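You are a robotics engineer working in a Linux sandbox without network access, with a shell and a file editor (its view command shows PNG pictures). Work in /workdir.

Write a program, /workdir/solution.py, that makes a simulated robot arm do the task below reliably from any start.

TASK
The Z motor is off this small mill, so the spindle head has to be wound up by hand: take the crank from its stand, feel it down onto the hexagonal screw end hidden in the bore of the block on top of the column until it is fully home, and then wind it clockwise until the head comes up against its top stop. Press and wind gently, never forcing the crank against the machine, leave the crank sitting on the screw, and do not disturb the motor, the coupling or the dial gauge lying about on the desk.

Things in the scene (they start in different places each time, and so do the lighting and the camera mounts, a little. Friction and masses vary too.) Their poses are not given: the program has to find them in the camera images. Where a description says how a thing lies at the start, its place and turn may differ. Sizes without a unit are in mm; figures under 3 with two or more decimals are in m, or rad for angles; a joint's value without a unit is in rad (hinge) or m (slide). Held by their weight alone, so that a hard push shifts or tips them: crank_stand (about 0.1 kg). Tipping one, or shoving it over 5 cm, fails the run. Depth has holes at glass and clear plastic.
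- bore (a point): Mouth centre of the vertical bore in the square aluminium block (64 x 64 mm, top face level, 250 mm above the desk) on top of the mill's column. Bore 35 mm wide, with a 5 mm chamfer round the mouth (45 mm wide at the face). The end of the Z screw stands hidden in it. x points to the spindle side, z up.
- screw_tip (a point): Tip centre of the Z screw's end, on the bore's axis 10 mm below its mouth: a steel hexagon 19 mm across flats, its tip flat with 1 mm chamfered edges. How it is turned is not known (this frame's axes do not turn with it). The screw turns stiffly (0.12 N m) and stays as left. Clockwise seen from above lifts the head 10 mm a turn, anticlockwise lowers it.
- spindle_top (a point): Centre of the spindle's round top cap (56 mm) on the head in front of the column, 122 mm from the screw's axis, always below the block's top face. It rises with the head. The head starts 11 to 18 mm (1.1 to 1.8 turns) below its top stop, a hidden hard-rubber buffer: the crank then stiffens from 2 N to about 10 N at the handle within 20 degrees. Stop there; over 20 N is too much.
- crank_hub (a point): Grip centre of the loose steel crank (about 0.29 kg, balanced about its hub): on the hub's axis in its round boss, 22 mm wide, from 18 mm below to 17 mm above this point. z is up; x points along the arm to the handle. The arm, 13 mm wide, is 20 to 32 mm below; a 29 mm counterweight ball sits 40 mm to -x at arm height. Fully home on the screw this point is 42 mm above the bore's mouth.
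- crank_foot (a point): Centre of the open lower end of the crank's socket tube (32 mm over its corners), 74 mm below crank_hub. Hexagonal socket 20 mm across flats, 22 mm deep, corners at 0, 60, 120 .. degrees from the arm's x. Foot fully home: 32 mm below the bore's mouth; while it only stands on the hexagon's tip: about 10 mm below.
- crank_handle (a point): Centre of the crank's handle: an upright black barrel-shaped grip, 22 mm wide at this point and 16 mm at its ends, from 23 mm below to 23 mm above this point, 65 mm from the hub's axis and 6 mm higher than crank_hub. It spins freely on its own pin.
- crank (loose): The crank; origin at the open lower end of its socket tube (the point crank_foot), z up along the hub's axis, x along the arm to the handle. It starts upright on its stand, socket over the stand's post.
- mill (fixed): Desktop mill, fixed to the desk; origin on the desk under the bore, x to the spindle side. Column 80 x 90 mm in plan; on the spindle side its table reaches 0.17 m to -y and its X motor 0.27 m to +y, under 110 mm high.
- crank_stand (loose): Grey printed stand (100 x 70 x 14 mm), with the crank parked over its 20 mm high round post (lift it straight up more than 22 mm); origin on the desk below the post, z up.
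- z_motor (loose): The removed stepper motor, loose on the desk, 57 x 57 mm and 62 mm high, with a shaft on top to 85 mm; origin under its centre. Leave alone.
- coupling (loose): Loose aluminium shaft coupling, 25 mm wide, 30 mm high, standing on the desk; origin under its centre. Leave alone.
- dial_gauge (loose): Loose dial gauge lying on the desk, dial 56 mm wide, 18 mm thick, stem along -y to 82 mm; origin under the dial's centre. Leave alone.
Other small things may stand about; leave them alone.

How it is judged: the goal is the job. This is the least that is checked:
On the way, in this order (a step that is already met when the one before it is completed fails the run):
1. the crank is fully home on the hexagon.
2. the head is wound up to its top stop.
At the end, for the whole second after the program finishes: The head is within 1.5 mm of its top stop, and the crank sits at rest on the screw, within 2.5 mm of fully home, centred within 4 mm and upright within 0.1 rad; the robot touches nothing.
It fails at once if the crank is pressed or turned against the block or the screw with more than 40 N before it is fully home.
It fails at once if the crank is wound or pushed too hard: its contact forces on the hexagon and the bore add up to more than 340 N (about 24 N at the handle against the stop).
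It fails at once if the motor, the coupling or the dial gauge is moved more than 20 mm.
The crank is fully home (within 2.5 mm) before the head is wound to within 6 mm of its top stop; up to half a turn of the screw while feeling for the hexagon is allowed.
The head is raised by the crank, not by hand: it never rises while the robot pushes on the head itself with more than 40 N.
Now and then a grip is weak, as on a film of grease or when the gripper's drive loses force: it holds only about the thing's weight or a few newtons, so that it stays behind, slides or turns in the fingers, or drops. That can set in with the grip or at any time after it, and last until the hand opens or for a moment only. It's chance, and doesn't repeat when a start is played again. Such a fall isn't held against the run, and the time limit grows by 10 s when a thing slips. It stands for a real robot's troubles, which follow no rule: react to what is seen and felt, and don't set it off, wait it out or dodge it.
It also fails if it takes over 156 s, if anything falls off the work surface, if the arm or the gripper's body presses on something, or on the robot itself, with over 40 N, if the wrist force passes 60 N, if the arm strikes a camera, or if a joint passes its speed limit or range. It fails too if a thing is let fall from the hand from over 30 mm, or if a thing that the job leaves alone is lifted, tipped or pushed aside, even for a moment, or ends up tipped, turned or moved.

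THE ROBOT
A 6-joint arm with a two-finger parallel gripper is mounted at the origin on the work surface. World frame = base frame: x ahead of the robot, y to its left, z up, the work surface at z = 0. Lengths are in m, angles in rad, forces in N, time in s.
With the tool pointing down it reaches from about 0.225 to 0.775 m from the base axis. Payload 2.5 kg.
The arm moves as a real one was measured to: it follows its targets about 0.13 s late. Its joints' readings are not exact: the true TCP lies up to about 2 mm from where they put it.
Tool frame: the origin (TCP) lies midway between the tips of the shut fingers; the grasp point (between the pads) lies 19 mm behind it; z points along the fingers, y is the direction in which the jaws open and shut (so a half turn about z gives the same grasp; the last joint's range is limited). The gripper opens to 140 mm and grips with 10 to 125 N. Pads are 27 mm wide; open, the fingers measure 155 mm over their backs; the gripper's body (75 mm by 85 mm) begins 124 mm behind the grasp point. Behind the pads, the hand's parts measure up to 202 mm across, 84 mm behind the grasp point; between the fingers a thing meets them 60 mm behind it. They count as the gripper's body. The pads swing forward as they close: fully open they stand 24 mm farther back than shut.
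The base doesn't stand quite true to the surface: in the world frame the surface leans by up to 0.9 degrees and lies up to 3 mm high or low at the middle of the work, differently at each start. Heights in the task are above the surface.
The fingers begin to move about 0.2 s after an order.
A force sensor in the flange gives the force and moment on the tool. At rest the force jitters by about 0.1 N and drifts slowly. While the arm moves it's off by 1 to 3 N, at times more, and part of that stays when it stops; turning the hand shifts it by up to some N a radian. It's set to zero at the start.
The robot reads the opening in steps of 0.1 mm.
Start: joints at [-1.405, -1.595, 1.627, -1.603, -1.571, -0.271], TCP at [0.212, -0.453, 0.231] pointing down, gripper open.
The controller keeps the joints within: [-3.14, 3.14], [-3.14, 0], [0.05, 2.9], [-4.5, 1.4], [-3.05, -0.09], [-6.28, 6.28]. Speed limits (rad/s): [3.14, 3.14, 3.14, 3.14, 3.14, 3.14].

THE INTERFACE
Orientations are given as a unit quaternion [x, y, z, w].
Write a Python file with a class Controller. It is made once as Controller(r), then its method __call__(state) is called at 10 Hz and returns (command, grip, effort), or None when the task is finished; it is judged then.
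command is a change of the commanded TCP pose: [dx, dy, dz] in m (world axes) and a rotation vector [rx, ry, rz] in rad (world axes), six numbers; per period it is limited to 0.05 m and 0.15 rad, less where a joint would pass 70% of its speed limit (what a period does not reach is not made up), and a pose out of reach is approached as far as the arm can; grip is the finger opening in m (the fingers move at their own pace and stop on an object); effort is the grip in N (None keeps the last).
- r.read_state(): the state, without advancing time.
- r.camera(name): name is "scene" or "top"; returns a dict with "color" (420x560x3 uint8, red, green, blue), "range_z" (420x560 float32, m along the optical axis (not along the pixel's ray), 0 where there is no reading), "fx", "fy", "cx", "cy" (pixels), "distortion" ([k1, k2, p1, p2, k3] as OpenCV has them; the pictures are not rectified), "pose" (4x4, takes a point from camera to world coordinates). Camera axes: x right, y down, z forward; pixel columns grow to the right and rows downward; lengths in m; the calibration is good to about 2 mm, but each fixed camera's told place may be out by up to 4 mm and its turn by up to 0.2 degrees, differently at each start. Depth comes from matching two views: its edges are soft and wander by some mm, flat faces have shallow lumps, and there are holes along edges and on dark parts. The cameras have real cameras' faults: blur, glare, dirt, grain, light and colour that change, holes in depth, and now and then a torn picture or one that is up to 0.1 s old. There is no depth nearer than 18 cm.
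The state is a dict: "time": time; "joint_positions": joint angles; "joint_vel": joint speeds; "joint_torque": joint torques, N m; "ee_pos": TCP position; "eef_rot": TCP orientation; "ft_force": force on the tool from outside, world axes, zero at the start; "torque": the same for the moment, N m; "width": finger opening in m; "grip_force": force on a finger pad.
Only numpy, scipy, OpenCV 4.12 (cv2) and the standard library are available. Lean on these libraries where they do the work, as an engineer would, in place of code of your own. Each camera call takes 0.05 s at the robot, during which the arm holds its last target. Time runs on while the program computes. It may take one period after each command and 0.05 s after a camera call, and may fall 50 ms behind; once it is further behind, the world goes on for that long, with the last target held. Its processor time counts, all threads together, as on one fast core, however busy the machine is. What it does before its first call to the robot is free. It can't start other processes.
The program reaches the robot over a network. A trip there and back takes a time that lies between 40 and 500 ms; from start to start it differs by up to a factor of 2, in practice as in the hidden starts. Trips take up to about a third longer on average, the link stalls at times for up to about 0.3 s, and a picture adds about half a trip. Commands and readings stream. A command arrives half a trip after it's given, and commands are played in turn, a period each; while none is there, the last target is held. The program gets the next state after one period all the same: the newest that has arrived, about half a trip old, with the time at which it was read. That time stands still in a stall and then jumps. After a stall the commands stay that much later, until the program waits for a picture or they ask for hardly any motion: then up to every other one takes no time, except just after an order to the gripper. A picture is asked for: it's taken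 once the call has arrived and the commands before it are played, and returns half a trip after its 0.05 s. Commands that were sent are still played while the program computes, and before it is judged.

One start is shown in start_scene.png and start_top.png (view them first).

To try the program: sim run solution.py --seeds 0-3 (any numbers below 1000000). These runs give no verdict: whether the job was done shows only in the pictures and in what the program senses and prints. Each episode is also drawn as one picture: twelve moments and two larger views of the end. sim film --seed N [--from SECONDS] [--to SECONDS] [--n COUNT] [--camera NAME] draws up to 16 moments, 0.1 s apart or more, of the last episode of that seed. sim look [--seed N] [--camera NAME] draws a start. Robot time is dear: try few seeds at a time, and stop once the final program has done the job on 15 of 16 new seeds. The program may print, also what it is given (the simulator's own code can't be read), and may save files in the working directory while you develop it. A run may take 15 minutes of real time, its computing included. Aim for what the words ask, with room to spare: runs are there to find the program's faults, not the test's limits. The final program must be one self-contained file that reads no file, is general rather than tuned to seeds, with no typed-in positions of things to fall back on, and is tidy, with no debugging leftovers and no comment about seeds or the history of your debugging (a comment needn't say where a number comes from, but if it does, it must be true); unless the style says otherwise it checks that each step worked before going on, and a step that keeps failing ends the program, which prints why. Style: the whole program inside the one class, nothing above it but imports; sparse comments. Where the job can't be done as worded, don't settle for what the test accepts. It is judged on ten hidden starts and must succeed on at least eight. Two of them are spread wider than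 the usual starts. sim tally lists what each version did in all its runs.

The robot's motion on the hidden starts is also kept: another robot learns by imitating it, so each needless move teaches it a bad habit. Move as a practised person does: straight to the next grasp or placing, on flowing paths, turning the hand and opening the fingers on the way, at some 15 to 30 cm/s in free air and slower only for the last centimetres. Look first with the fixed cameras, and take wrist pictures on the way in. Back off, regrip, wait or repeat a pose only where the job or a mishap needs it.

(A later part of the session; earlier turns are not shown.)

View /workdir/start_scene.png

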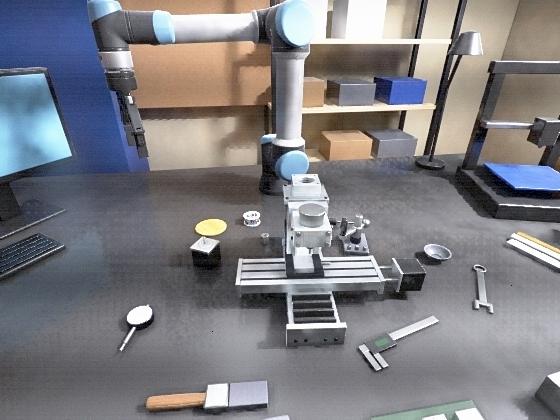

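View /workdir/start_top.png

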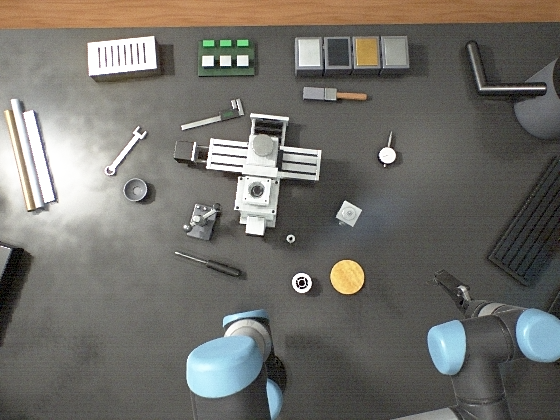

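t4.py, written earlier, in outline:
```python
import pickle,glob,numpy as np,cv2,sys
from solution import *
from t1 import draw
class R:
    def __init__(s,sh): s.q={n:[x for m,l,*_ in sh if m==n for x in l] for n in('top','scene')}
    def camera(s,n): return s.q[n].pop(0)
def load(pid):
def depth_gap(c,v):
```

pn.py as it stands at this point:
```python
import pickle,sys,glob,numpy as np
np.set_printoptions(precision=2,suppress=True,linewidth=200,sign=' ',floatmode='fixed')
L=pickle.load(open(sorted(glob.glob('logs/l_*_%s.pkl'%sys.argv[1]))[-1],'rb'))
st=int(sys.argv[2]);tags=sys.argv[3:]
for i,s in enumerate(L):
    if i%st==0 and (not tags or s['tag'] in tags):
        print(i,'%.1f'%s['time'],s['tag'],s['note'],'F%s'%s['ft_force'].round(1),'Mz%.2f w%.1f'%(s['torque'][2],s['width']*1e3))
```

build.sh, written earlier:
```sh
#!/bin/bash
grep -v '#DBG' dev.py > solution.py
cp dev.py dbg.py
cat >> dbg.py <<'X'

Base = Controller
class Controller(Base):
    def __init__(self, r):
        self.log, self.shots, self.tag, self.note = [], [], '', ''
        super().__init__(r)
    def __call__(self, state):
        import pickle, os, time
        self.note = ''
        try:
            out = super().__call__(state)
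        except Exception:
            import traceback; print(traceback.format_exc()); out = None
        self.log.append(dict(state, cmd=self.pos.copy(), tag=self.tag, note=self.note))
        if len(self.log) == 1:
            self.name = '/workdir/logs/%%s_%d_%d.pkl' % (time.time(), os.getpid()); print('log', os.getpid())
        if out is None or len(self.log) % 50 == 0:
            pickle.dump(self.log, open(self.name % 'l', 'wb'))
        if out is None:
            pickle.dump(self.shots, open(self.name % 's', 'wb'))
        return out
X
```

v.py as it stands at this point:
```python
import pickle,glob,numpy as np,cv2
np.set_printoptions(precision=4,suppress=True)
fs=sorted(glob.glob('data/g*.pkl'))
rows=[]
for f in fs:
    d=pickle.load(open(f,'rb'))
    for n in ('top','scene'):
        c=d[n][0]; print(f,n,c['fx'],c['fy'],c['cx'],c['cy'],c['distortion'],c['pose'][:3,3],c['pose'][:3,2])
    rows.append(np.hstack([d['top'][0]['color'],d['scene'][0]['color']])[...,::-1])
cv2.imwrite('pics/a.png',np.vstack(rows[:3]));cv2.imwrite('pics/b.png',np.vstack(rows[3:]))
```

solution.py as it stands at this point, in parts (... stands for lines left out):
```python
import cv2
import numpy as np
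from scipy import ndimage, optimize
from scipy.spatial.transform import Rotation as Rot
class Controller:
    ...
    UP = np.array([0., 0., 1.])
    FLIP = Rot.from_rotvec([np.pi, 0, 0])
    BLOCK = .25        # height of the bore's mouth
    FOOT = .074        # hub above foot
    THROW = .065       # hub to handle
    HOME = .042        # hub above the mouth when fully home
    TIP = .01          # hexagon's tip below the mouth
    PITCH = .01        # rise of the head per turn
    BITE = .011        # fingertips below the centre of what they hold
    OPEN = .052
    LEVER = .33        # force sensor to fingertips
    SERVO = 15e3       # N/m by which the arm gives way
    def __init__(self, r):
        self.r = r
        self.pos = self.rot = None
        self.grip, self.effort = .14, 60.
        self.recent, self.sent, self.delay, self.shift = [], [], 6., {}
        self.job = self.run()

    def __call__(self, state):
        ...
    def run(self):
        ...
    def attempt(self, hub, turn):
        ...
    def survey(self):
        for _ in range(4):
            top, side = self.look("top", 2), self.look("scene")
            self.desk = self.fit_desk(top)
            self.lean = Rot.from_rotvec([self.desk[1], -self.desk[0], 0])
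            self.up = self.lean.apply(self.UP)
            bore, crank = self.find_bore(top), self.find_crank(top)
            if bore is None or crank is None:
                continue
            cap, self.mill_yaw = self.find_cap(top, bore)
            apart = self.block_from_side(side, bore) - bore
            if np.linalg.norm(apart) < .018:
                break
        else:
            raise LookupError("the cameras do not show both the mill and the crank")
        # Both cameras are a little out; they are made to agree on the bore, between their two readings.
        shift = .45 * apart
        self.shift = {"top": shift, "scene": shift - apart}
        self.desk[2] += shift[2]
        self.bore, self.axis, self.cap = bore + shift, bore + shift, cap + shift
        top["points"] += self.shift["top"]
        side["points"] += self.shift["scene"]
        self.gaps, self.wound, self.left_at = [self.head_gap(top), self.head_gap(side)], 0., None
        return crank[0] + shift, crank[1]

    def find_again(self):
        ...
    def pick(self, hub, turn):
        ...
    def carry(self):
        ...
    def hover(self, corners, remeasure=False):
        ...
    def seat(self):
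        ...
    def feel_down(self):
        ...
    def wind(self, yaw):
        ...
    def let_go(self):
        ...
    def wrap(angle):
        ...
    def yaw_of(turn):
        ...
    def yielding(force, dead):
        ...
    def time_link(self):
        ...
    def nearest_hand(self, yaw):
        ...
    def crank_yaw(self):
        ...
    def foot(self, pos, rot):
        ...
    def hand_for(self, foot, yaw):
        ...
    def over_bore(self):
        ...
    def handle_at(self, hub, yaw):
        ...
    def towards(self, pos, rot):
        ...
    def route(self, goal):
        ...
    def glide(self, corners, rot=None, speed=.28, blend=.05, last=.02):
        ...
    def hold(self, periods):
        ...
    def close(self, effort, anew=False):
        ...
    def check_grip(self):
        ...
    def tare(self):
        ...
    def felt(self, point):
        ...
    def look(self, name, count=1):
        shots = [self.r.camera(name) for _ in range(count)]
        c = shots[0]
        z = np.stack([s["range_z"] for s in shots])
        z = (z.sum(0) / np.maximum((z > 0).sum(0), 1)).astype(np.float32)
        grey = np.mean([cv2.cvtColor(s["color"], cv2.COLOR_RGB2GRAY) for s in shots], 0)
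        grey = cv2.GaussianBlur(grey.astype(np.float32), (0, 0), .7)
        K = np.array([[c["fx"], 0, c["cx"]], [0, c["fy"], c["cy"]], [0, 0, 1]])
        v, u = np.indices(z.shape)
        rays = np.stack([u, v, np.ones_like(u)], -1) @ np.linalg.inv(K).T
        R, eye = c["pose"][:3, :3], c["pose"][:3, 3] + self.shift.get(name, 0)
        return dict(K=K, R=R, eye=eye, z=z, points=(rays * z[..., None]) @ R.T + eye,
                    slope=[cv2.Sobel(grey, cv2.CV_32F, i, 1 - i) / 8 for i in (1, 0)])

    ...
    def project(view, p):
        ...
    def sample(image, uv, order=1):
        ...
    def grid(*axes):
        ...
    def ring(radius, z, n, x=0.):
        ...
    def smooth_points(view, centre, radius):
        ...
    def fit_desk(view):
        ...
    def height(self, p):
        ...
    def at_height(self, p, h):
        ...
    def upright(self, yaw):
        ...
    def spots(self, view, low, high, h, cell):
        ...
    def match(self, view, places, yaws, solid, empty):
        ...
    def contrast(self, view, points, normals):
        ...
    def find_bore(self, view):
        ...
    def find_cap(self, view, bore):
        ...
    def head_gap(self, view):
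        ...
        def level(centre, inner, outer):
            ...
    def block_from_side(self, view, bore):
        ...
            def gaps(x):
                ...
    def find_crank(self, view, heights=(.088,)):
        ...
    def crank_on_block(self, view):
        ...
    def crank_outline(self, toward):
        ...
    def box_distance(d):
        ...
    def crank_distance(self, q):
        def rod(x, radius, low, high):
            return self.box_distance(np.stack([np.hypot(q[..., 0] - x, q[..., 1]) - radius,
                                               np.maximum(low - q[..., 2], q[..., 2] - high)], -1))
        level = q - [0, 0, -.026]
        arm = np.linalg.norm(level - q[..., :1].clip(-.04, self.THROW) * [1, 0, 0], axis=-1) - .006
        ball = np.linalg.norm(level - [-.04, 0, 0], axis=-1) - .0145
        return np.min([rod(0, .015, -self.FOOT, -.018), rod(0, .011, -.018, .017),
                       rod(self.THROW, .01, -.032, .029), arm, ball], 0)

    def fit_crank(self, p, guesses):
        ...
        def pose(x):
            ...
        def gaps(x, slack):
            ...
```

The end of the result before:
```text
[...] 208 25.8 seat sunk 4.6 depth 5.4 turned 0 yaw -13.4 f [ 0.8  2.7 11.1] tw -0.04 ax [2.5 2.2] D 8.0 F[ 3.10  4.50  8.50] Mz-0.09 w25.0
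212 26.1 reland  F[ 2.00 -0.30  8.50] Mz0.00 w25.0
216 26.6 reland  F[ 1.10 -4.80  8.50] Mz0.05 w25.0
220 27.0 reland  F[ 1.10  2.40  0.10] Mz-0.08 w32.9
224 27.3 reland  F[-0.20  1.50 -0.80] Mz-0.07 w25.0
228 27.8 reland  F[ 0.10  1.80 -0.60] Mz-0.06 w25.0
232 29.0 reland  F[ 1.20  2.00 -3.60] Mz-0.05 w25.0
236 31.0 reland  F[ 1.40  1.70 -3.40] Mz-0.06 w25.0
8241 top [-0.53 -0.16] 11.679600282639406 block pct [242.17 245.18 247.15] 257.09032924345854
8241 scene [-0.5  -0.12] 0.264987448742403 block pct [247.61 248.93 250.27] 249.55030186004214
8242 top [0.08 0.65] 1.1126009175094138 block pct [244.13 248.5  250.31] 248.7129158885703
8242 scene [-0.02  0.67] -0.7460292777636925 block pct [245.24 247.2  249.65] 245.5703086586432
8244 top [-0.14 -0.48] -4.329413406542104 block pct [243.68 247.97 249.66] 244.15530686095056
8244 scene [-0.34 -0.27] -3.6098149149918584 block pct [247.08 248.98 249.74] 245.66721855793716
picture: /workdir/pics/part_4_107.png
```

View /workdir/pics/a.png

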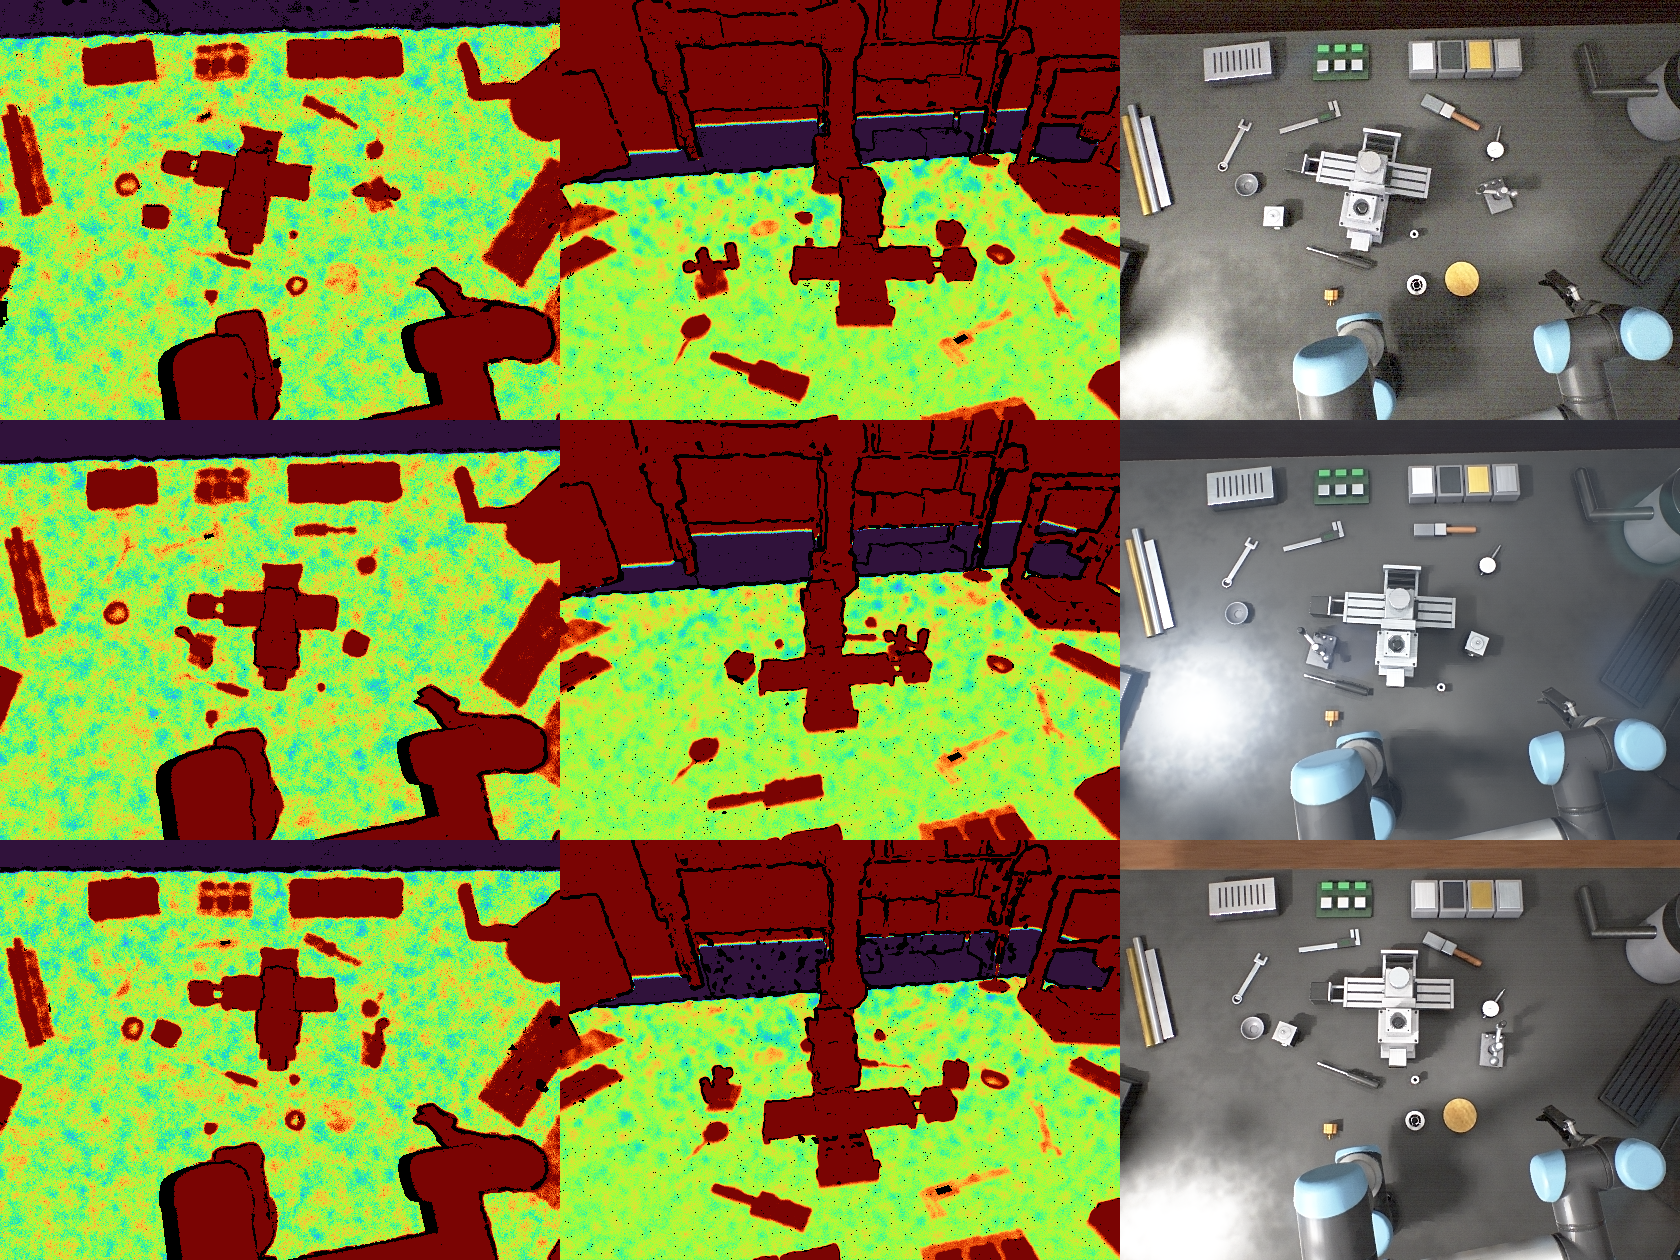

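```bash
cd /workdir; cat > t9.py <<'E'
from t4 import *
T=[]
for pid in sys.argv[1:]:
    c,sh=load(pid);scs=[x for x in sh if x[0]=='scene'];n,shots,pos,q=scs[1]
    c.r.q['scene']=[scs[0][1][0],shots[0]];v0=c.look('scene');v=c.look('scene');rot=Rot.from_quat(q)
    t=c.upright(c.mill_yaw);Q=t.inv().apply(c.smooth_points(v0,c.bore,.06)-c.bore)
    r=np.hypot(Q[:,0],Q[:,1]);face=(abs(Q[:,:2]).max(1)<.028)&(r>.024)&(Q[:,2]>-.016)
    print(pid,'face z',np.median(Q[face,2])*1e3,'hover pos',(pos-c.bore)*1e3)
    hub=pos+.011*c.up;p=c.smooth_points(v,hub,.13);qq=rot.inv().apply(p-pos);p=p[~((abs(qq[:,0])<.026)&(qq[:,2]<.007))&(c.height(p)>.255)]
    y=c.yaw_of(rot);G=[(hub+s*c.up,c.upright(y+a)) for a in(0,np.pi) for s in np.arange(-.02,.016,.005)]
    h,to=c.fit_crank(p,G);print('  fit',(h-hub)*1e3)
    tw=to.inv().apply(v['eye']-h);P=np.vstack([to.apply(np.vstack([c.crank_outline(tw)[0],c.ring(.015,-.074,16)]))+h,c.bore+t.apply(np.vstack([c.grid([-.032,.032],np.linspace(-.032,.032,9),[0])]))])
    im=np.full((528,528,3),255,np.uint8);L=to.inv().apply(c.smooth_points(v,hub-.03*c.up,.13)-h)
    g=c.grid(np.arange(-88,88)*.001,[0],np.arange(-110,66)*.001);m=abs(c.crank_distance(g))<.0005
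    for x,_,z in g[m]: cv2.circle(im,(int(264+x*3e3),int(198-z*3e3)),1,(0,0,255),-1)
    for x,_,z in L: cv2.circle(im,(int(264+x*3e3),int(198-z*3e3)),1,(0,0,0),-1)
    T.append(np.vstack([draw(c,v,shots[0]['color'],P,h-.035*c.up,44,6),im]))
cv2.imwrite('pics/a.png',np.hstack(T))
E
python3 t9.py 8241 8242 8244; python3 pn.py 8242 5 seat | cut -c1-120
```

View /workdir/pics/a.png

```text
8241 face z -10.469895883252903 hover pos [ 0.8  0.2 89. ]
  fit [ -2.1  -2.  -11.2]
8242 face z 0.5850760403227117 hover pos [-0.1 -1.  89. ]
  fit [-0.4  0.1 -1.7]
8244 face z 0.05096168850556674 hover pos [ 0.2  0.8 89. ]
  fit [ 3.5 -1.4 10.4]
80 10.2 seat sunk -24.2 depth -6.9 turned 0 yaw 41.6 f [0.1 0.2 0.4] tw -0.00 ax [0. 0.] D 6.6 F[ 0.70  0.70 -2.10] Mz-0
85 10.7 seat sunk -9.8 depth -1.9 turned 0 yaw 41.6 f [-0.2 -0.1  1. ] tw -0.01 ax [0. 0.] D 6.6 F[ 0.10  0.40 -1.40] Mz
90 11.2 seat sunk -2.4 depth -0.5 turned 0 yaw 41.6 f [-0.2 -0.1  0.7] tw 0.00 ax [0. 0.] D 6.6 F[ 0.70  1.10 -1.60] Mz0
95 11.7 seat sunk -0.8 depth 2.0 turned 0 yaw 41.6 f [-0.2 -0.1  0.3] tw -0.00 ax [0. 0.] D 6.6 F[ 0.40  0.90 -1.80] Mz-
100 12.2 seat sunk 1.2 depth 4.3 turned 0 yaw 41.6 f [-0.2 -0.1 -0.1] tw -0.00 ax [0. 0.] D 6.6 F[ 0.20  0.00 -2.10] Mz-
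105 12.7 seat sunk 2.7 depth 4.6 turned 0 yaw 41.6 f [-1.3 -0.9 11.3] tw -0.01 ax [-0.4 -0.2] D 6.6 F[-1.30 -0.70  9.20]
110 13.2 seat sunk 4.2 depth 5.6 turned 0 yaw 41.6 f [ 0.4 -2.5  6.4] tw 0.01 ax [-0.7 -1.1] D 6.6 F[ 0.60 -1.90  4.30] 
115 13.7 seat sunk 5.0 depth 7.7 turned 0 yaw 41.6 f [ 0.3 -1.1  0.5] tw -0.01 ax [-0.4 -2. ] D 6.6 F[ 0.10 -0.20 -1.60]
120 14.2 seat sunk 7.2 depth 9.2 turned 0 yaw 41.6 f [-0.2 -0.1 -0.2] tw 0.00 ax [-0.3 -2. ] D 6.6 F[ 0.40  0.60 -2.30] 
125 14.7 seat sunk 9.2 depth 10.6 turned 0 yaw 41.6 f [-0.2 -0.1 -0.2] tw 0.00 ax [-0.3 -2. ] D 6.6 F[ 0.70  0.80 -2.30]
130 15.2 seat sunk 10.4 depth 12.0 turned 0 yaw 41.6 f [-0.2 -0.1 -0.5] tw 0.00 ax [-0.3 -2. ] D 6.6 F[ 0.40  0.20 -2.50
135 15.7 seat sunk 11.8 depth 13.4 turned 0 yaw 41.6 f [-0.2 -0.   0.7] tw 0.00 ax [-0.3 -2. ] D 6.6 F[ 0.20  0.50 -1.40
140 16.1 seat sunk 12.6 depth 14.7 turned 0 yaw 41.6 f [-0.8  0.7  8. ] tw -0.01 ax [-0.4 -2. ] D 6.6 F[-0.10  1.20  5.9
145 16.7 seat sunk 14.0 depth 14.7 turned 8 yaw 33.9 f [-0.9  1.6 12.1] tw -0.02 ax [-0.6 -1.7] D 6.6 F[-0.30  2.10 10.0
150 17.2 seat sunk 14.2 depth 14.9 turned 15 yaw 26.3 f [0.2 0.2 8.7] tw 0.02 ax [-0.7 -1.5] D 6.6 F[ 0.70  0.70  6.60] 
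155 17.7 seat sunk 14.4 depth 15.6 turned 22 yaw 20.1 f [ 0.5 -1.8  4.9] tw 0.01 ax [-0.6 -1.7] D 6.6 F[ 1.40 -0.90  2.8
160 18.2 seat sunk 15.0 depth 15.7 turned 22 yaw 21.9 f [-0.3 -1.   7.4] tw 0.05 ax [-0.6 -2. ] D 6.6 F[ 0.10 -0.60  5.3
165 18.7 seat sunk 15.3 depth 16.1 turned 22 yaw 21.6 f [-0.1 -0.5  7.4] tw -0.05 ax [-0.6 -2.1] D 6.6 F[ 0.10  0.00  5.
170 19.2 seat sunk 15.5 depth 17.6 turned 22 yaw 19.6 f [-0.4 -0.2  9.3] tw -0.03 ax [-0.6 -2.1] D 6.6 F[ 0.70  0.10  7.
175 19.7 seat sunk 16.7 depth 17.7 turned 22 yaw 19.6 f [-0.5  0.1 12.6] tw -0.00 ax [-0.7 -2.1] D 6.6 F[  0.40   0.50  
180 20.2 seat sunk 16.8 depth 17.8 turned 22 yaw 19.6 f [-0.4  0.2 12.5] tw 0.00 ax [-0.7 -2.1] D 6.6 F[  0.30   0.30  1
185 20.7 seat sunk 17.1 depth 18.1 turned 22 yaw 19.6 f [-0.4  0.2 12.6] tw -0.00 ax [-0.8 -2.1] D 6.6 F[  0.40   0.70  
190 21.2 seat sunk 17.2 depth 18.2 turned 29 yaw 11.9 f [-0.4  0.1 12.7] tw -0.01 ax [-0.8 -2.1] D 6.6 F[  0.10   0.60  
195 21.7 seat sunk 17.7 depth 19.8 turned 37 yaw 4.2 f [-0.3  0.1  8.5] tw 0.07 ax [-0.8 -2.1] D 6.6 F[ 1.20  0.80  6.40
200 22.2 seat sunk 18.6 depth 20.6 turned 38 yaw 4.5 f [-0.7  0.9 10.8] tw 0.06 ax [-0.9 -2. ] D 6.6 F[-0.00  1.40  8.70
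205 22.7 seat sunk 19.6 depth 20.6 turned 38 yaw 3.3 f [-1.3  1.5 15.8] tw -0.11 ax [-1.1 -1.7] D 6.6 F[-0.20  2.30 13.7
210 23.2 seat sunk 19.6 depth 20.6 turned 38 yaw 1.3 f [-0.7  0.5 15.8] tw -0.02 ax [-1.3 -1.5] D 6.6 F[  0.10   0.80  1
215 23.7 seat sunk 19.8 depth 21.1 turned 40 yaw 0.0 f [ 0.4 -0.4 11. ] tw 0.03 ax [-1.3 -1.5] D 6.6 F[ 0.90 -0.40  8.90
220 24.1 seat sunk 19.9 depth 21.3 turned 48 yaw -7.7 f [ 0.3 -0.2 12.7] tw -0.00 ax [-1.2 -1.6] D 6.6 F[ 1.10 -0.20 10.
225 24.7 seat sunk 21.2 depth 23.9 turned 52 yaw -12.3 f [ 1.9 -0.1  1.1] tw -0.01 ax [-1.  -1.6] D 6.6 F[ 3.50 -0.50 -1
230 25.2 seat sunk 23.2 depth 27.0 turned 52 yaw -12.3 f [0.9 0.2 0.4] tw -0.01 ax [-0.8 -1.6] D 6.6 F[ 1.80  0.70 -1.70
235 25.7 seat sunk 26.1 depth 30.2 turned 52 yaw -12.3 f [ 0.5  0.  -0.1] tw -0.00 ax [-0.7 -1.6] D 6.6 F[ 1.40  0.30 -2
240 26.2 seat sunk 29.5 depth 31.0 turned 52 yaw -12.3 f [ 0.4 -0.   0.2] tw -0.01 ax [-0.6 -1.6] D 6.6 F[ 1.10 -0.00 -1
245 26.7 seat sunk 31.1 depth 31.9 turned 52 yaw -12.3 f [0.4 0.  0.2] tw -0.01 ax [-0.6 -1.6] D 6.6 F[ 1.50 -0.30 -1.80
250 27.2 seat sunk 31.8 depth 32.8 turned 52 yaw -12.3 f [0.4 0.  0.4] tw 0.00 ax [-0.6 -1.6] D 6.6 F[ 1.30  0.10 -1.70]
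255 27.7 seat sunk 32.8 depth 33.8 turned 52 yaw -12.3 f [0.4 0.  0.3] tw 0.00 ax [-0.6 -1.6] D 6.6 F[ 1.20 -0.10 -1.80]
260 28.2 seat sunk 33.7 depth 34.7 turned 52 yaw -12.3 f [ 0.4  0.  -0.5] tw -0.01 ax [-0.5 -1.5] D 6.6 F[ 1.10  0.30 -2
265 28.7 seat sunk 34.6 depth 35.6 turned 52 yaw -12.3 f [0.4 0.  0.3] tw -0.01 ax [-0.5 -1.5] D 6.6 F[ 0.80 -0.30 -1.80
270 29.2 seat sunk 35.5 depth 36.5 turned 52 yaw -12.3 f [ 0.4 -0.   0.5] tw -0.01 ax [-0.5 -1.5] D 6.6 F[ 1.60 -0.60 -1
275 29.6 seat sunk 36.3 depth 37.4 turned 52 yaw -12.3 f [ 0.4 -0.  -0. ] tw -0.01 ax [-0.5 -1.6] D 6.6 F[ 1.40 -0.10 -2
280 30.2 seat sunk 37.1 depth 38.2 turned 52 yaw -12.3 f [-0.2  0.3  3.6] tw 0.00 ax [-0.5 -1.5] D 6.6 F[ 1.10  0.20  1.
```

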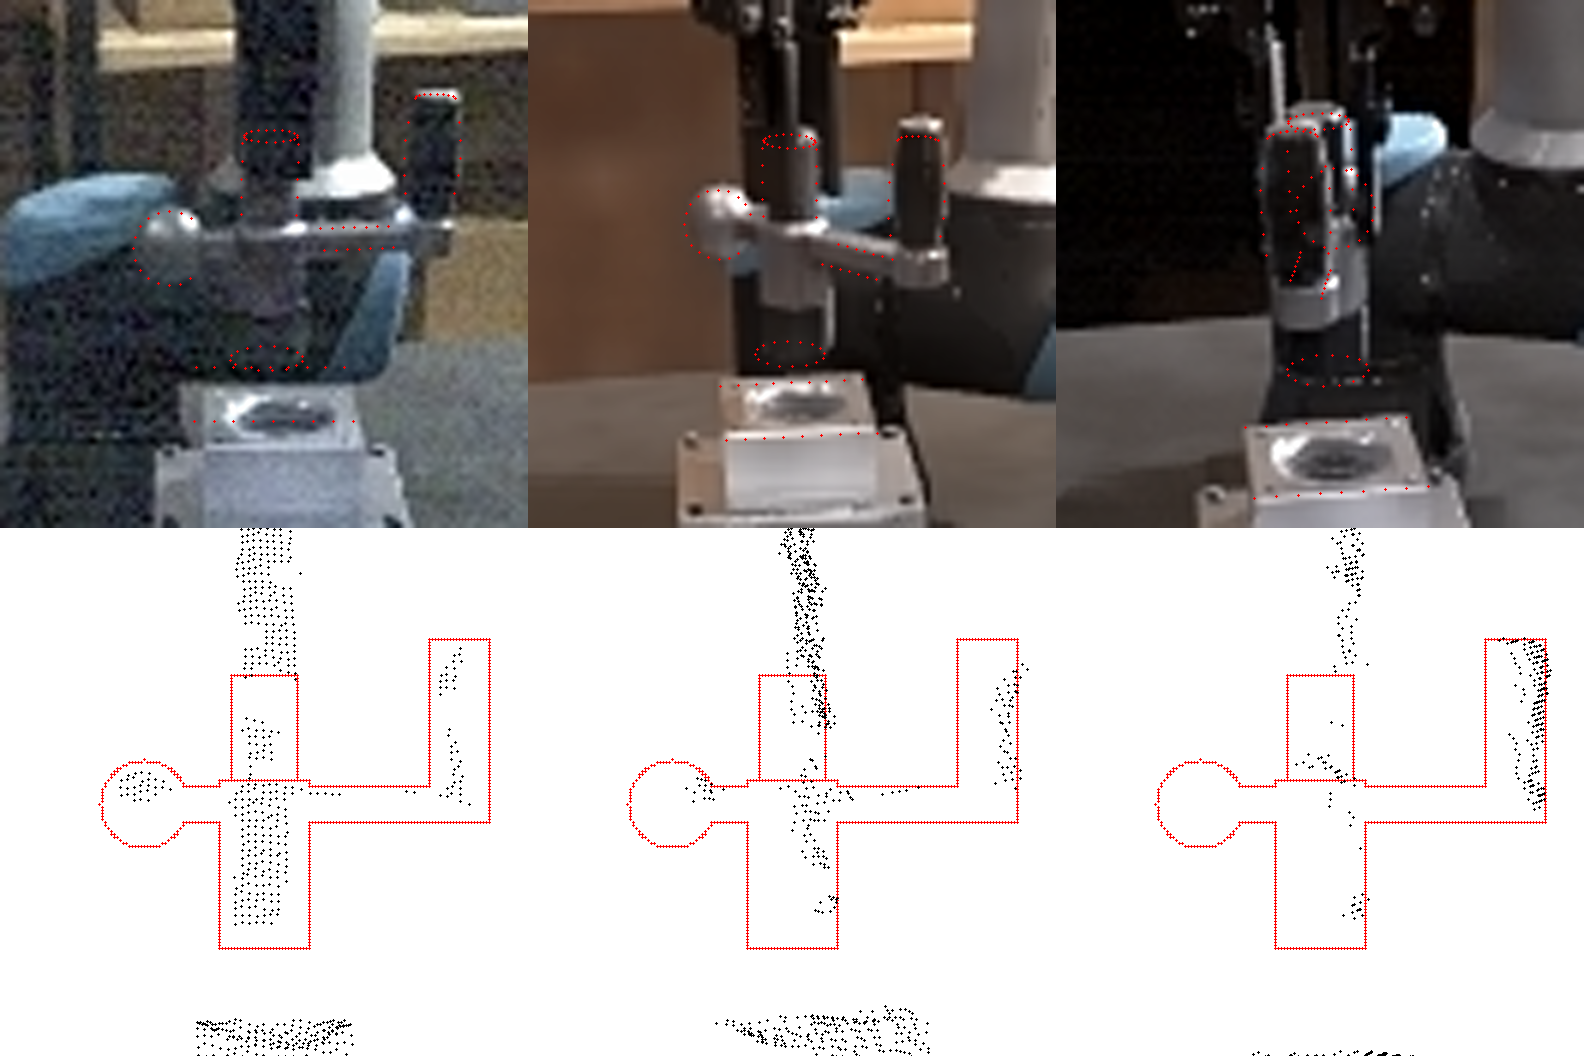

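```bash
cd /workdir; python3 -c "
import cv2,numpy as np
a=cv2.imread('pics/f107.png');print(a.shape)
T=[cv2.resize(a[y*225+40:y*225+125,x*300+105:x*300+190],None,fx=4,fy=4,interpolation=cv2.INTER_CUBIC) for y in range(4) for x in range(4)]
cv2.imwrite('pics/b.png',np.vstack([np.hstack(T[i:i+4]) for i in range(0,16,4)]))"
cat > gt.py <<'E'
import pickle,glob,numpy as np
from scipy.spatial.transform import Rotation as Rot
out=[]
for f in sorted(glob.glob('logs/s_*.pkl')):
    L=pickle.load(open(f.replace('/s_','/l_'),'rb'));tags=[s['tag'] for s in L]
    if 'shift' not in tags and f.split('_')[-1]!='8242.pkl': continue
    k=tags.index('shift') if 'shift' in tags else tags.index('recover')
    if any(t in('recover','reland') for t in tags[:k]) or max(s['width'] for s in L[k-40:k])>.021: continue
    sh=pickle.load(open(f,'rb'));n,shots,pos,q=[x for x in sh if x[0]=='scene'][1]
    end=L[k-1]['ee_pos'];d=pos-end
    out.append((int(f.split('_')[-1][:-4]),np.r_[d[:2],d[2]-.032-.0003]))
    print(out[-1][0],(out[-1][1]*1e3).round(1),round(np.degrees((Rot.from_quat(L[k-1]['eef_rot'])*Rot.from_quat(q).inv()).magnitude())))
pickle.dump(out,open('gt.pkl','wb'))
E
python3 gt.py
```

View /workdir/pics/b.png

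```text
(900, 1200, 3)
4759 [-1.2 -1.1 24.8] 26
4760 [ 0.5  0.7 24.5] 1
6451 [-1.6 -0.9 25.5] 2
6447 [-3.8 -0.6 26.2] 1
6448 [-1.3 -1.4 26.1] 21
10081 [ 0.1 -1.9 25.6] 3
10086 [ 0.6 -0.1 25.5] 1
10082 [-2.9  0.9 25.4] 32
10084 [-3.6 -0.8 24.6] 20
13787 [ 0.4 -3.5 25.9] 4
13789 [-2.4 -0.8 25.8] 21
13793 [-0.1  3.6 25.4] 31
13790 [-0.6  1.9 25.1] 23
14719 [-4.9  1.5 20.9] 3
14716 [-0.2  0.  26.7] 50
15140 [ 0.7 -0.9 26.2] 34
15350 [ 0.  -0.5 26. ] 28
23263 [-2.5  3.2 26.4] 0
24071 [-4.4 -0.2 25.3] 29
8242 [-0.6  1.3 29.2] 54
```

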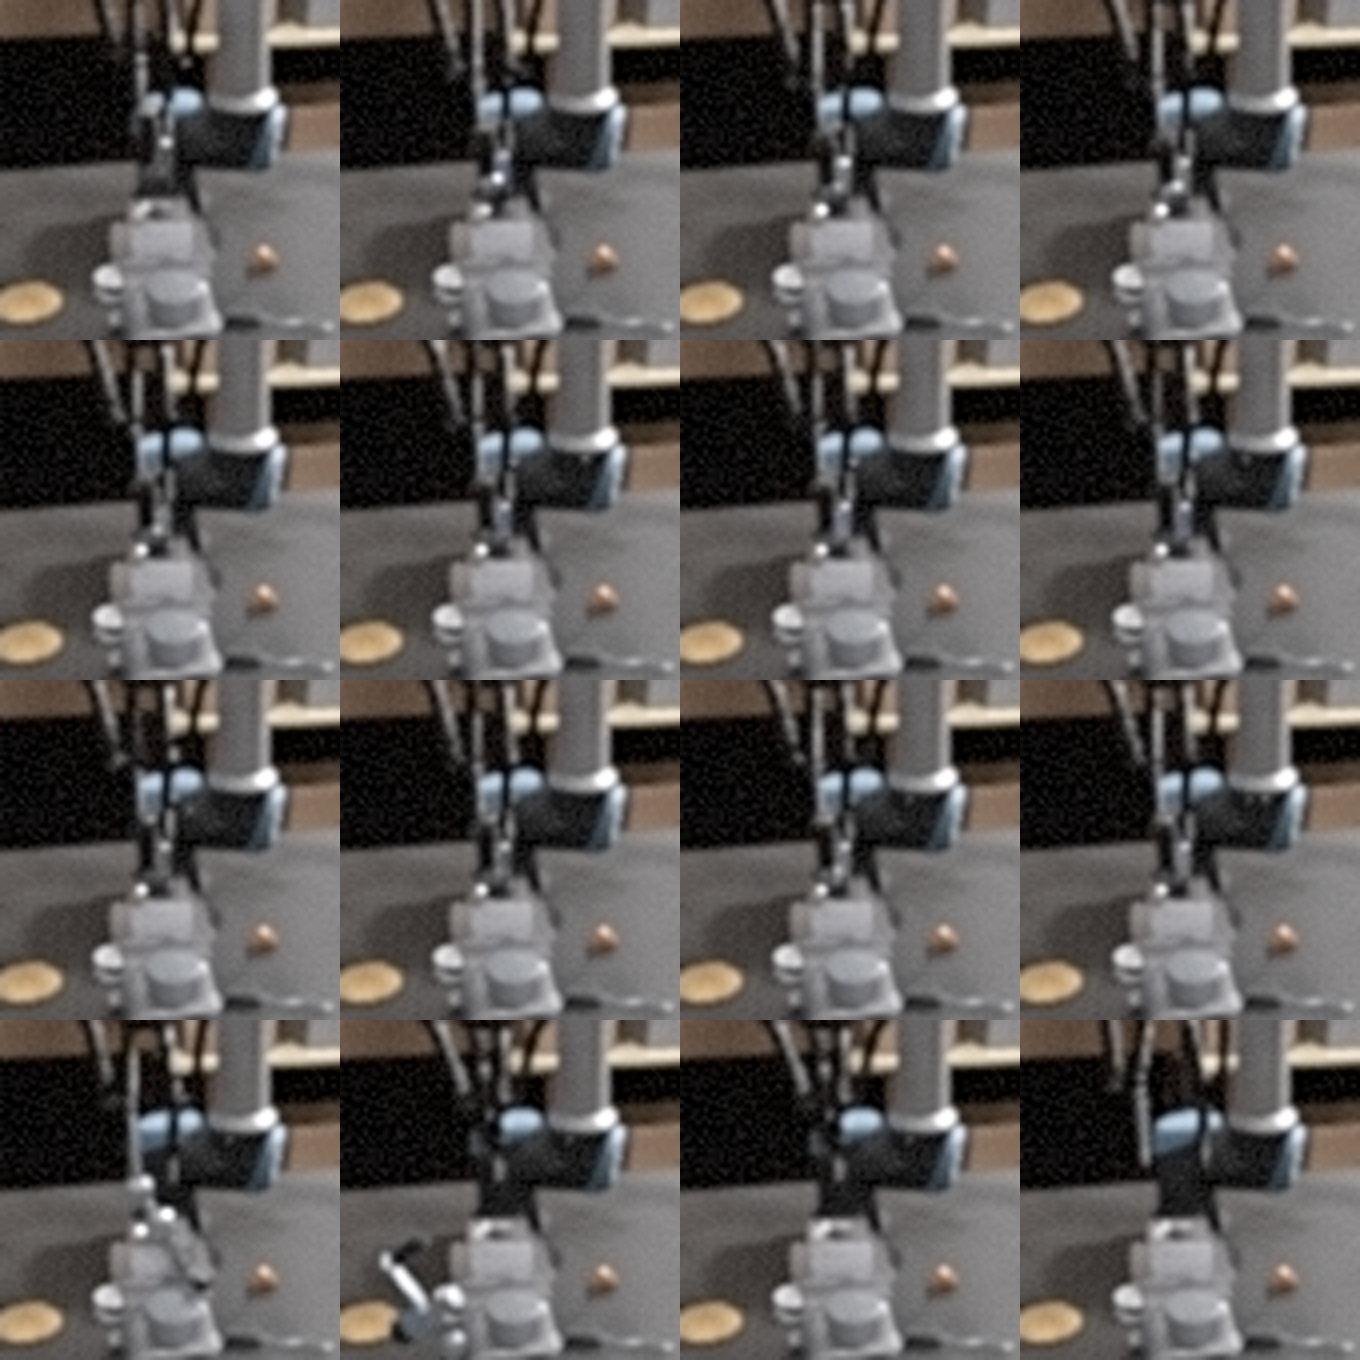

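```bash
cd /workdir; python3 - <<'E'
s=open('dev.py').read()
def rep(a,b):
    global s
    assert a in s, a
    s=s.replace(a,b)
rep('''            self.desk = self.fit_desk(top)
''','''            # Depth may be a percent out in scale; the desk is known to lie close to z = 0.
            levels = [self.fit_desk(view) @ [.5, 0, 1] for view in (top, side)]
            level = .2 * sum(levels)
            self.stretch["top"] *= (top["eye"][2] - level) / (top["eye"][2] - levels[0])
            self.place(top)
            self.desk = self.fit_desk(top)
''')
rep('''            apart = self.block_from_side(side, bore) - bore
''','''            apart = self.block_from_side(side, bore + (levels[1] - level) * self.UP) - bore
''')
rep("np.linalg.norm(apart) < .018","np.linalg.norm(apart) < .022")
rep("shift = .45 * apart\n","shift = apart * [.45, .45, 0]\n")
rep("        self.desk[2] += shift[2]\n","")
rep('''        top["points"] += self.shift["top"]
        side["points"] += self.shift["scene"]
        self.gaps, self.wound, self.left_at = [self.head_gap(top), self.head_gap(side)], 0., None
''','''        self.gaps = [self.head_gap(self.place(view)) for view in (top, side)]
''')
rep('''        self.recent, self.sent, self.delay, self.shift = [], [], 6., {}
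''','''        self.recent, self.sent, self.delay = [], [], 6.
        self.shift, self.stretch = {"top": 0., "scene": 0.}, {"top": 1., "scene": 1.}
        self.wound, self.left_at, self.loosened = 0., None, False
''')
rep('''        R, eye = c["pose"][:3, :3], c["pose"][:3, 3] + self.shift.get(name, 0)
        return dict(K=K, R=R, eye=eye, z=z, points=(rays * z[..., None]) @ R.T + eye,
                    slope=[cv2.Sobel(grey, cv2.CV_32F, i, 1 - i) / 8 for i in (1, 0)])
''','''        R = c["pose"][:3, :3]
        return self.place(dict(name=name, K=K, R=R, told=c["pose"][:3, 3], read=z, rays=rays @ R.T,
                               slope=[cv2.Sobel(grey, cv2.CV_32F, i, 1 - i) / 8 for i in (1, 0)]))

    def place(self, view):
        """Put a view into the world with the present corrections for its camera."""
        view["eye"] = view["told"] + self.shift[view["name"]]
        view["z"] = view["read"] * np.float32(self.stretch[view["name"]])
        view["points"] = view["eye"] + view["rays"] * view["z"][..., None]
        return view
''')
rep('''        return np.min([rod(0, .015, -self.FOOT, -.018), rod(0, .011, -.018, .017),
                       rod(self.THROW, .01, -.032, .029), arm, ball], 0)
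''','''        barrel = .011 - 5.7 * (q[..., 2] - .006).clip(-.023, .023) ** 2
        return np.min([rod(0, .015, -self.FOOT, -.018), rod(0, .011, -.018, .017), arm, ball,
                       rod(self.THROW, barrel, -.018, .031), rod(self.THROW, .009, -.032, -.018)], 0)
''')
open('dev.py','w').write(s)
E
./build.sh
cat > t10.py <<'E'
from t4 import *
from scipy import optimize
G=pickle.load(open('gt.pkl','rb'))+[(8241,None),(8244,None)]
def fit(c,p,hub,turn,slack):
    def gaps(x): return np.r_[(c.crank_distance((p-hub-x[:3])@(turn*Rot.from_rotvec(x[3:])).as_matrix())+.001)/.002,3*x/slack]
    f=optimize.least_squares(gaps,np.zeros(6),loss='soft_l1',x_scale=slack,max_nfev=25);return f.x,f.cost/len(p)
E=[]
for pid,g in G:
    c,sh=load(pid);h0,t0=c.find_crank(c.look('top',2));scs=[x for x in sh if x[0]=='scene'];n,shots,pos,q=scs[1]
    c.r.q['scene']=[scs[0][1][0],shots[0]];v0=c.look('scene');v=c.look('scene');rot=Rot.from_quat(q)
    t=c.upright(c.mill_yaw);Q=t.inv().apply(c.smooth_points(v0,c.bore,.06)-c.bore)
    face=(abs(Q[:,:2]).max(1)<.028)&(np.hypot(Q[:,0],Q[:,1])>.024)&(Q[:,2]>-.016)
    hub=c.bore+.1*c.up;pos2=pos.copy();p=c.smooth_points(v,hub,.13);qq=rot.inv().apply(p-(hub-.011*c.up));p=p[~((abs(qq[:,0])<.026)&(qq[:,2]<.007))&(c.height(p)>.255)]
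    x0,c0=fit(c,p,hub,t0,np.array([.01,.01,.0003,.0005,.0005,.15]));x1,c1=fit(c,p,hub,t0,np.array([.01,.01,.02,.0005,.05,.15]))
    x2,c2=fit(c,p,hub+.008*c.up,t0,np.array([.01,.01,.0003,.0005,.0005,.15]));x3,c3=fit(c,p,hub,t0*Rot.from_rotvec([0,.12,0]),np.array([.01,.01,.0003,.0005,.0005,.15]))
    Lq=t0.inv().apply(p-hub);tube=((Lq[:,2]<-.035)&(abs(Lq[:,0])<.025)).sum()
    print(pid,'z%.1f face %.1f n %d tube %d'%(c.bore[2]*1e3,np.median(Q[face,2])*1e3,len(p),tube),'gt',None if g is None else (g-[0,0,.026])*1e3,'fix',x0[:2]*1e3,'free',x1[:3]*1e3,'%.1f'%np.degrees(x1[4]),'cost %.3f %.3f | z8 %.3f p7 %.3f'%(c0,c1,c2,c3))
    if g is not None: E.append(np.r_[g[:2],x0[:2]]*1e3)
E=np.array(E);np.set_printoptions(precision=2)
for w in (0,.5,.7,1): d=E[:,:2]-w*E[:,2:];print(w,d.mean(0),d.std(0),np.linalg.norm(d,axis=1).max())
E
python3 t10.py
```

```text
4759 z251.4 face 0.4 n 427 tube 143 gt [-1.2 -1.1 -1.2] fix [-1.4 -1.5] free [-1.2 -1.   1.5] 1.1 cost 0.162 0.140 | z8 0.208 p7 0.286
4760 z248.7 face -0.2 n 437 tube 148 gt [ 0.5  0.7 -1.5] fix [-0.7 -0. ] free [-0.8 -0.4 -2.5] 0.1 cost 0.226 0.200 | z8 0.409 p7 0.470
6451 z251.6 face -0.1 n 412 tube 126 gt [-1.6 -0.9 -0.5] fix [-1.  -0.9] free [-0.9 -0.7 -1.3] -0.0 cost 0.208 0.197 | z8 0.396 p7 0.497
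6447 z249.9 face 0.2 n 394 tube 109 gt [-3.8 -0.6  0.2] fix [-3.4 -0.2] free [-3.6 -0.5  0.3] -0.5 cost 0.181 0.179 | z8 0.273 p7 0.366
6448 z250.1 face -0.1 n 392 tube 122 gt [-1.3 -1.4  0.1] fix [ 0.5 -1.2] free [ 0.6 -1.1  1. ] 0.3 cost 0.195 0.189 | z8 0.344 p7 0.531
10081 z250.6 face 0.3 n 335 tube 114 gt [ 0.1 -1.9 -0.4] fix [-1.4 -1.7] free [-1.3 -1.6  0.2] 0.3 cost 0.172 0.172 | z8 0.231 p7 0.294
10086 z249.4 face -1.1 n 248 tube 97 gt [ 0.6 -0.1 -0.5] fix [ 0.5 -0.8] free [ 0.5 -0.6 -0.3] -0.3 cost 0.279 0.278 | z8 0.349 p7 0.415
10082 z250.4 face 0.0 n 371 tube 115 gt [-2.9  0.9 -0.6] fix [-2.2 -0.1] free [-1.9  0.3  1. ] 0.7 cost 0.219 0.211 | z8 0.301 p7 0.362
10084 z250.9 face -0.3 n 268 tube 87 gt [-3.6 -0.8 -1.4] fix [-4.   0.3] free [-3.9  0.3 -0.1] 0.1 cost 0.259 0.259 | z8 0.393 p7 0.570
13787 z248.9 face 0.1 n 510 tube 167 gt [ 0.4 -3.5 -0.1] fix [ 0.2 -3.7] free [ 0.6 -4.2  1.7] 1.3 cost 0.176 0.152 | z8 0.240 p7 0.382
13789 z249.8 face 0.1 n 138 tube 20 gt [-2.4 -0.8 -0.2] fix [-0.7 -1.9] free [-0.9 -2.2  0.1] -1.2 cost 0.210 0.180 | z8 0.297 p7 0.778
13793 z248.6 face 0.2 n 375 tube 142 gt [-0.1  3.6 -0.6] fix [0.1 2.7] free [-0.1  2.7 -0.2] -0.3 cost 0.170 0.170 | z8 0.310 p7 0.493
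13790 z249.9 face 0.3 n 361 tube 103 gt [-0.6  1.9 -0.9] fix [-1.4  2.9] free [-1.3  2.6  0.7] 0.4 cost 0.143 0.139 | z8 0.256 p7 0.284
14719 z250.6 face 0.4 n 349 tube 135 gt [-4.9  1.5 -5.1] fix [-6.3  0.3] free [-5.9  0.8 -2.9] 0.8 cost 0.190 0.165 | z8 0.409 p7 0.280
14716 z251.1 face -0.3 n 256 tube 90 gt [-0.2  0.   0.7] fix [ 0.8 -0.7] free [ 0.9 -0.8 -0.3] 0.3 cost 0.220 0.217 | z8 0.383 p7 0.475
15140 z248.6 face 0.5 n 262 tube 81 gt [ 0.7 -0.9  0.2] fix [-0.  -0.3] free [-0.2 -0.6  1.9] 0.1 cost 0.226 0.214 | z8 0.318 p7 0.408
15350 z251.3 face -0.1 n 464 tube 124 gt [ 0.  -0.5  0. ] fix [-0.5  0.2] free [-0.4  0.4  1.4] 0.6 cost 0.173 0.160 | z8 0.254 p7 0.391
23263 z250.6 face 0.4 n 327 tube 99 gt [-2.5  3.2  0.4] fix [-4.   2.6] free [-4.5  1.9  2.3] -1.5 cost 0.232 0.215 | z8 0.292 p7 0.357
24071 z250.4 face 0.0 n 393 tube 118 gt [-4.4 -0.2 -0.7] fix [-2.8 -1.2] free [-2.9 -0.9  1.3] -0.1 cost 0.196 0.189 | z8 0.294 p7 0.385
8242 z249.2 face 0.5 n 146 tube 33 gt [-0.6  1.3  3.2] fix [-0.9  1.2] free [-0.6  1.4 -0.1] 1.0 cost 0.290 0.283 | z8 0.334 p7 0.386
8241 z252.7 face 0.6 n 223 tube 92 gt None fix [-3.3 -4.9] free [-3.2 -4.  -0.1] 1.3 cost 0.204 0.197 | z8 0.249 p7 0.290
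8244 z249.0 face 0.1 n 213 tube 14 gt None fix [ 3.8 -1.1] free [ 3.6 -1.2  9.9] 0.6 cost 0.541 0.174 | z8 0.191 p7 1.084
0 [-1.39  0.02] [1.73 1.66] 5.110357782630423
0.5 [-0.68  0.12] [1.09 1.  ] 3.006224284667568
0.7 [-0.4   0.16] [0.96 0.8 ] 2.4963462324639742
1 [0.03 0.23] [1.01 0.7 ] 2.041860791991576
```

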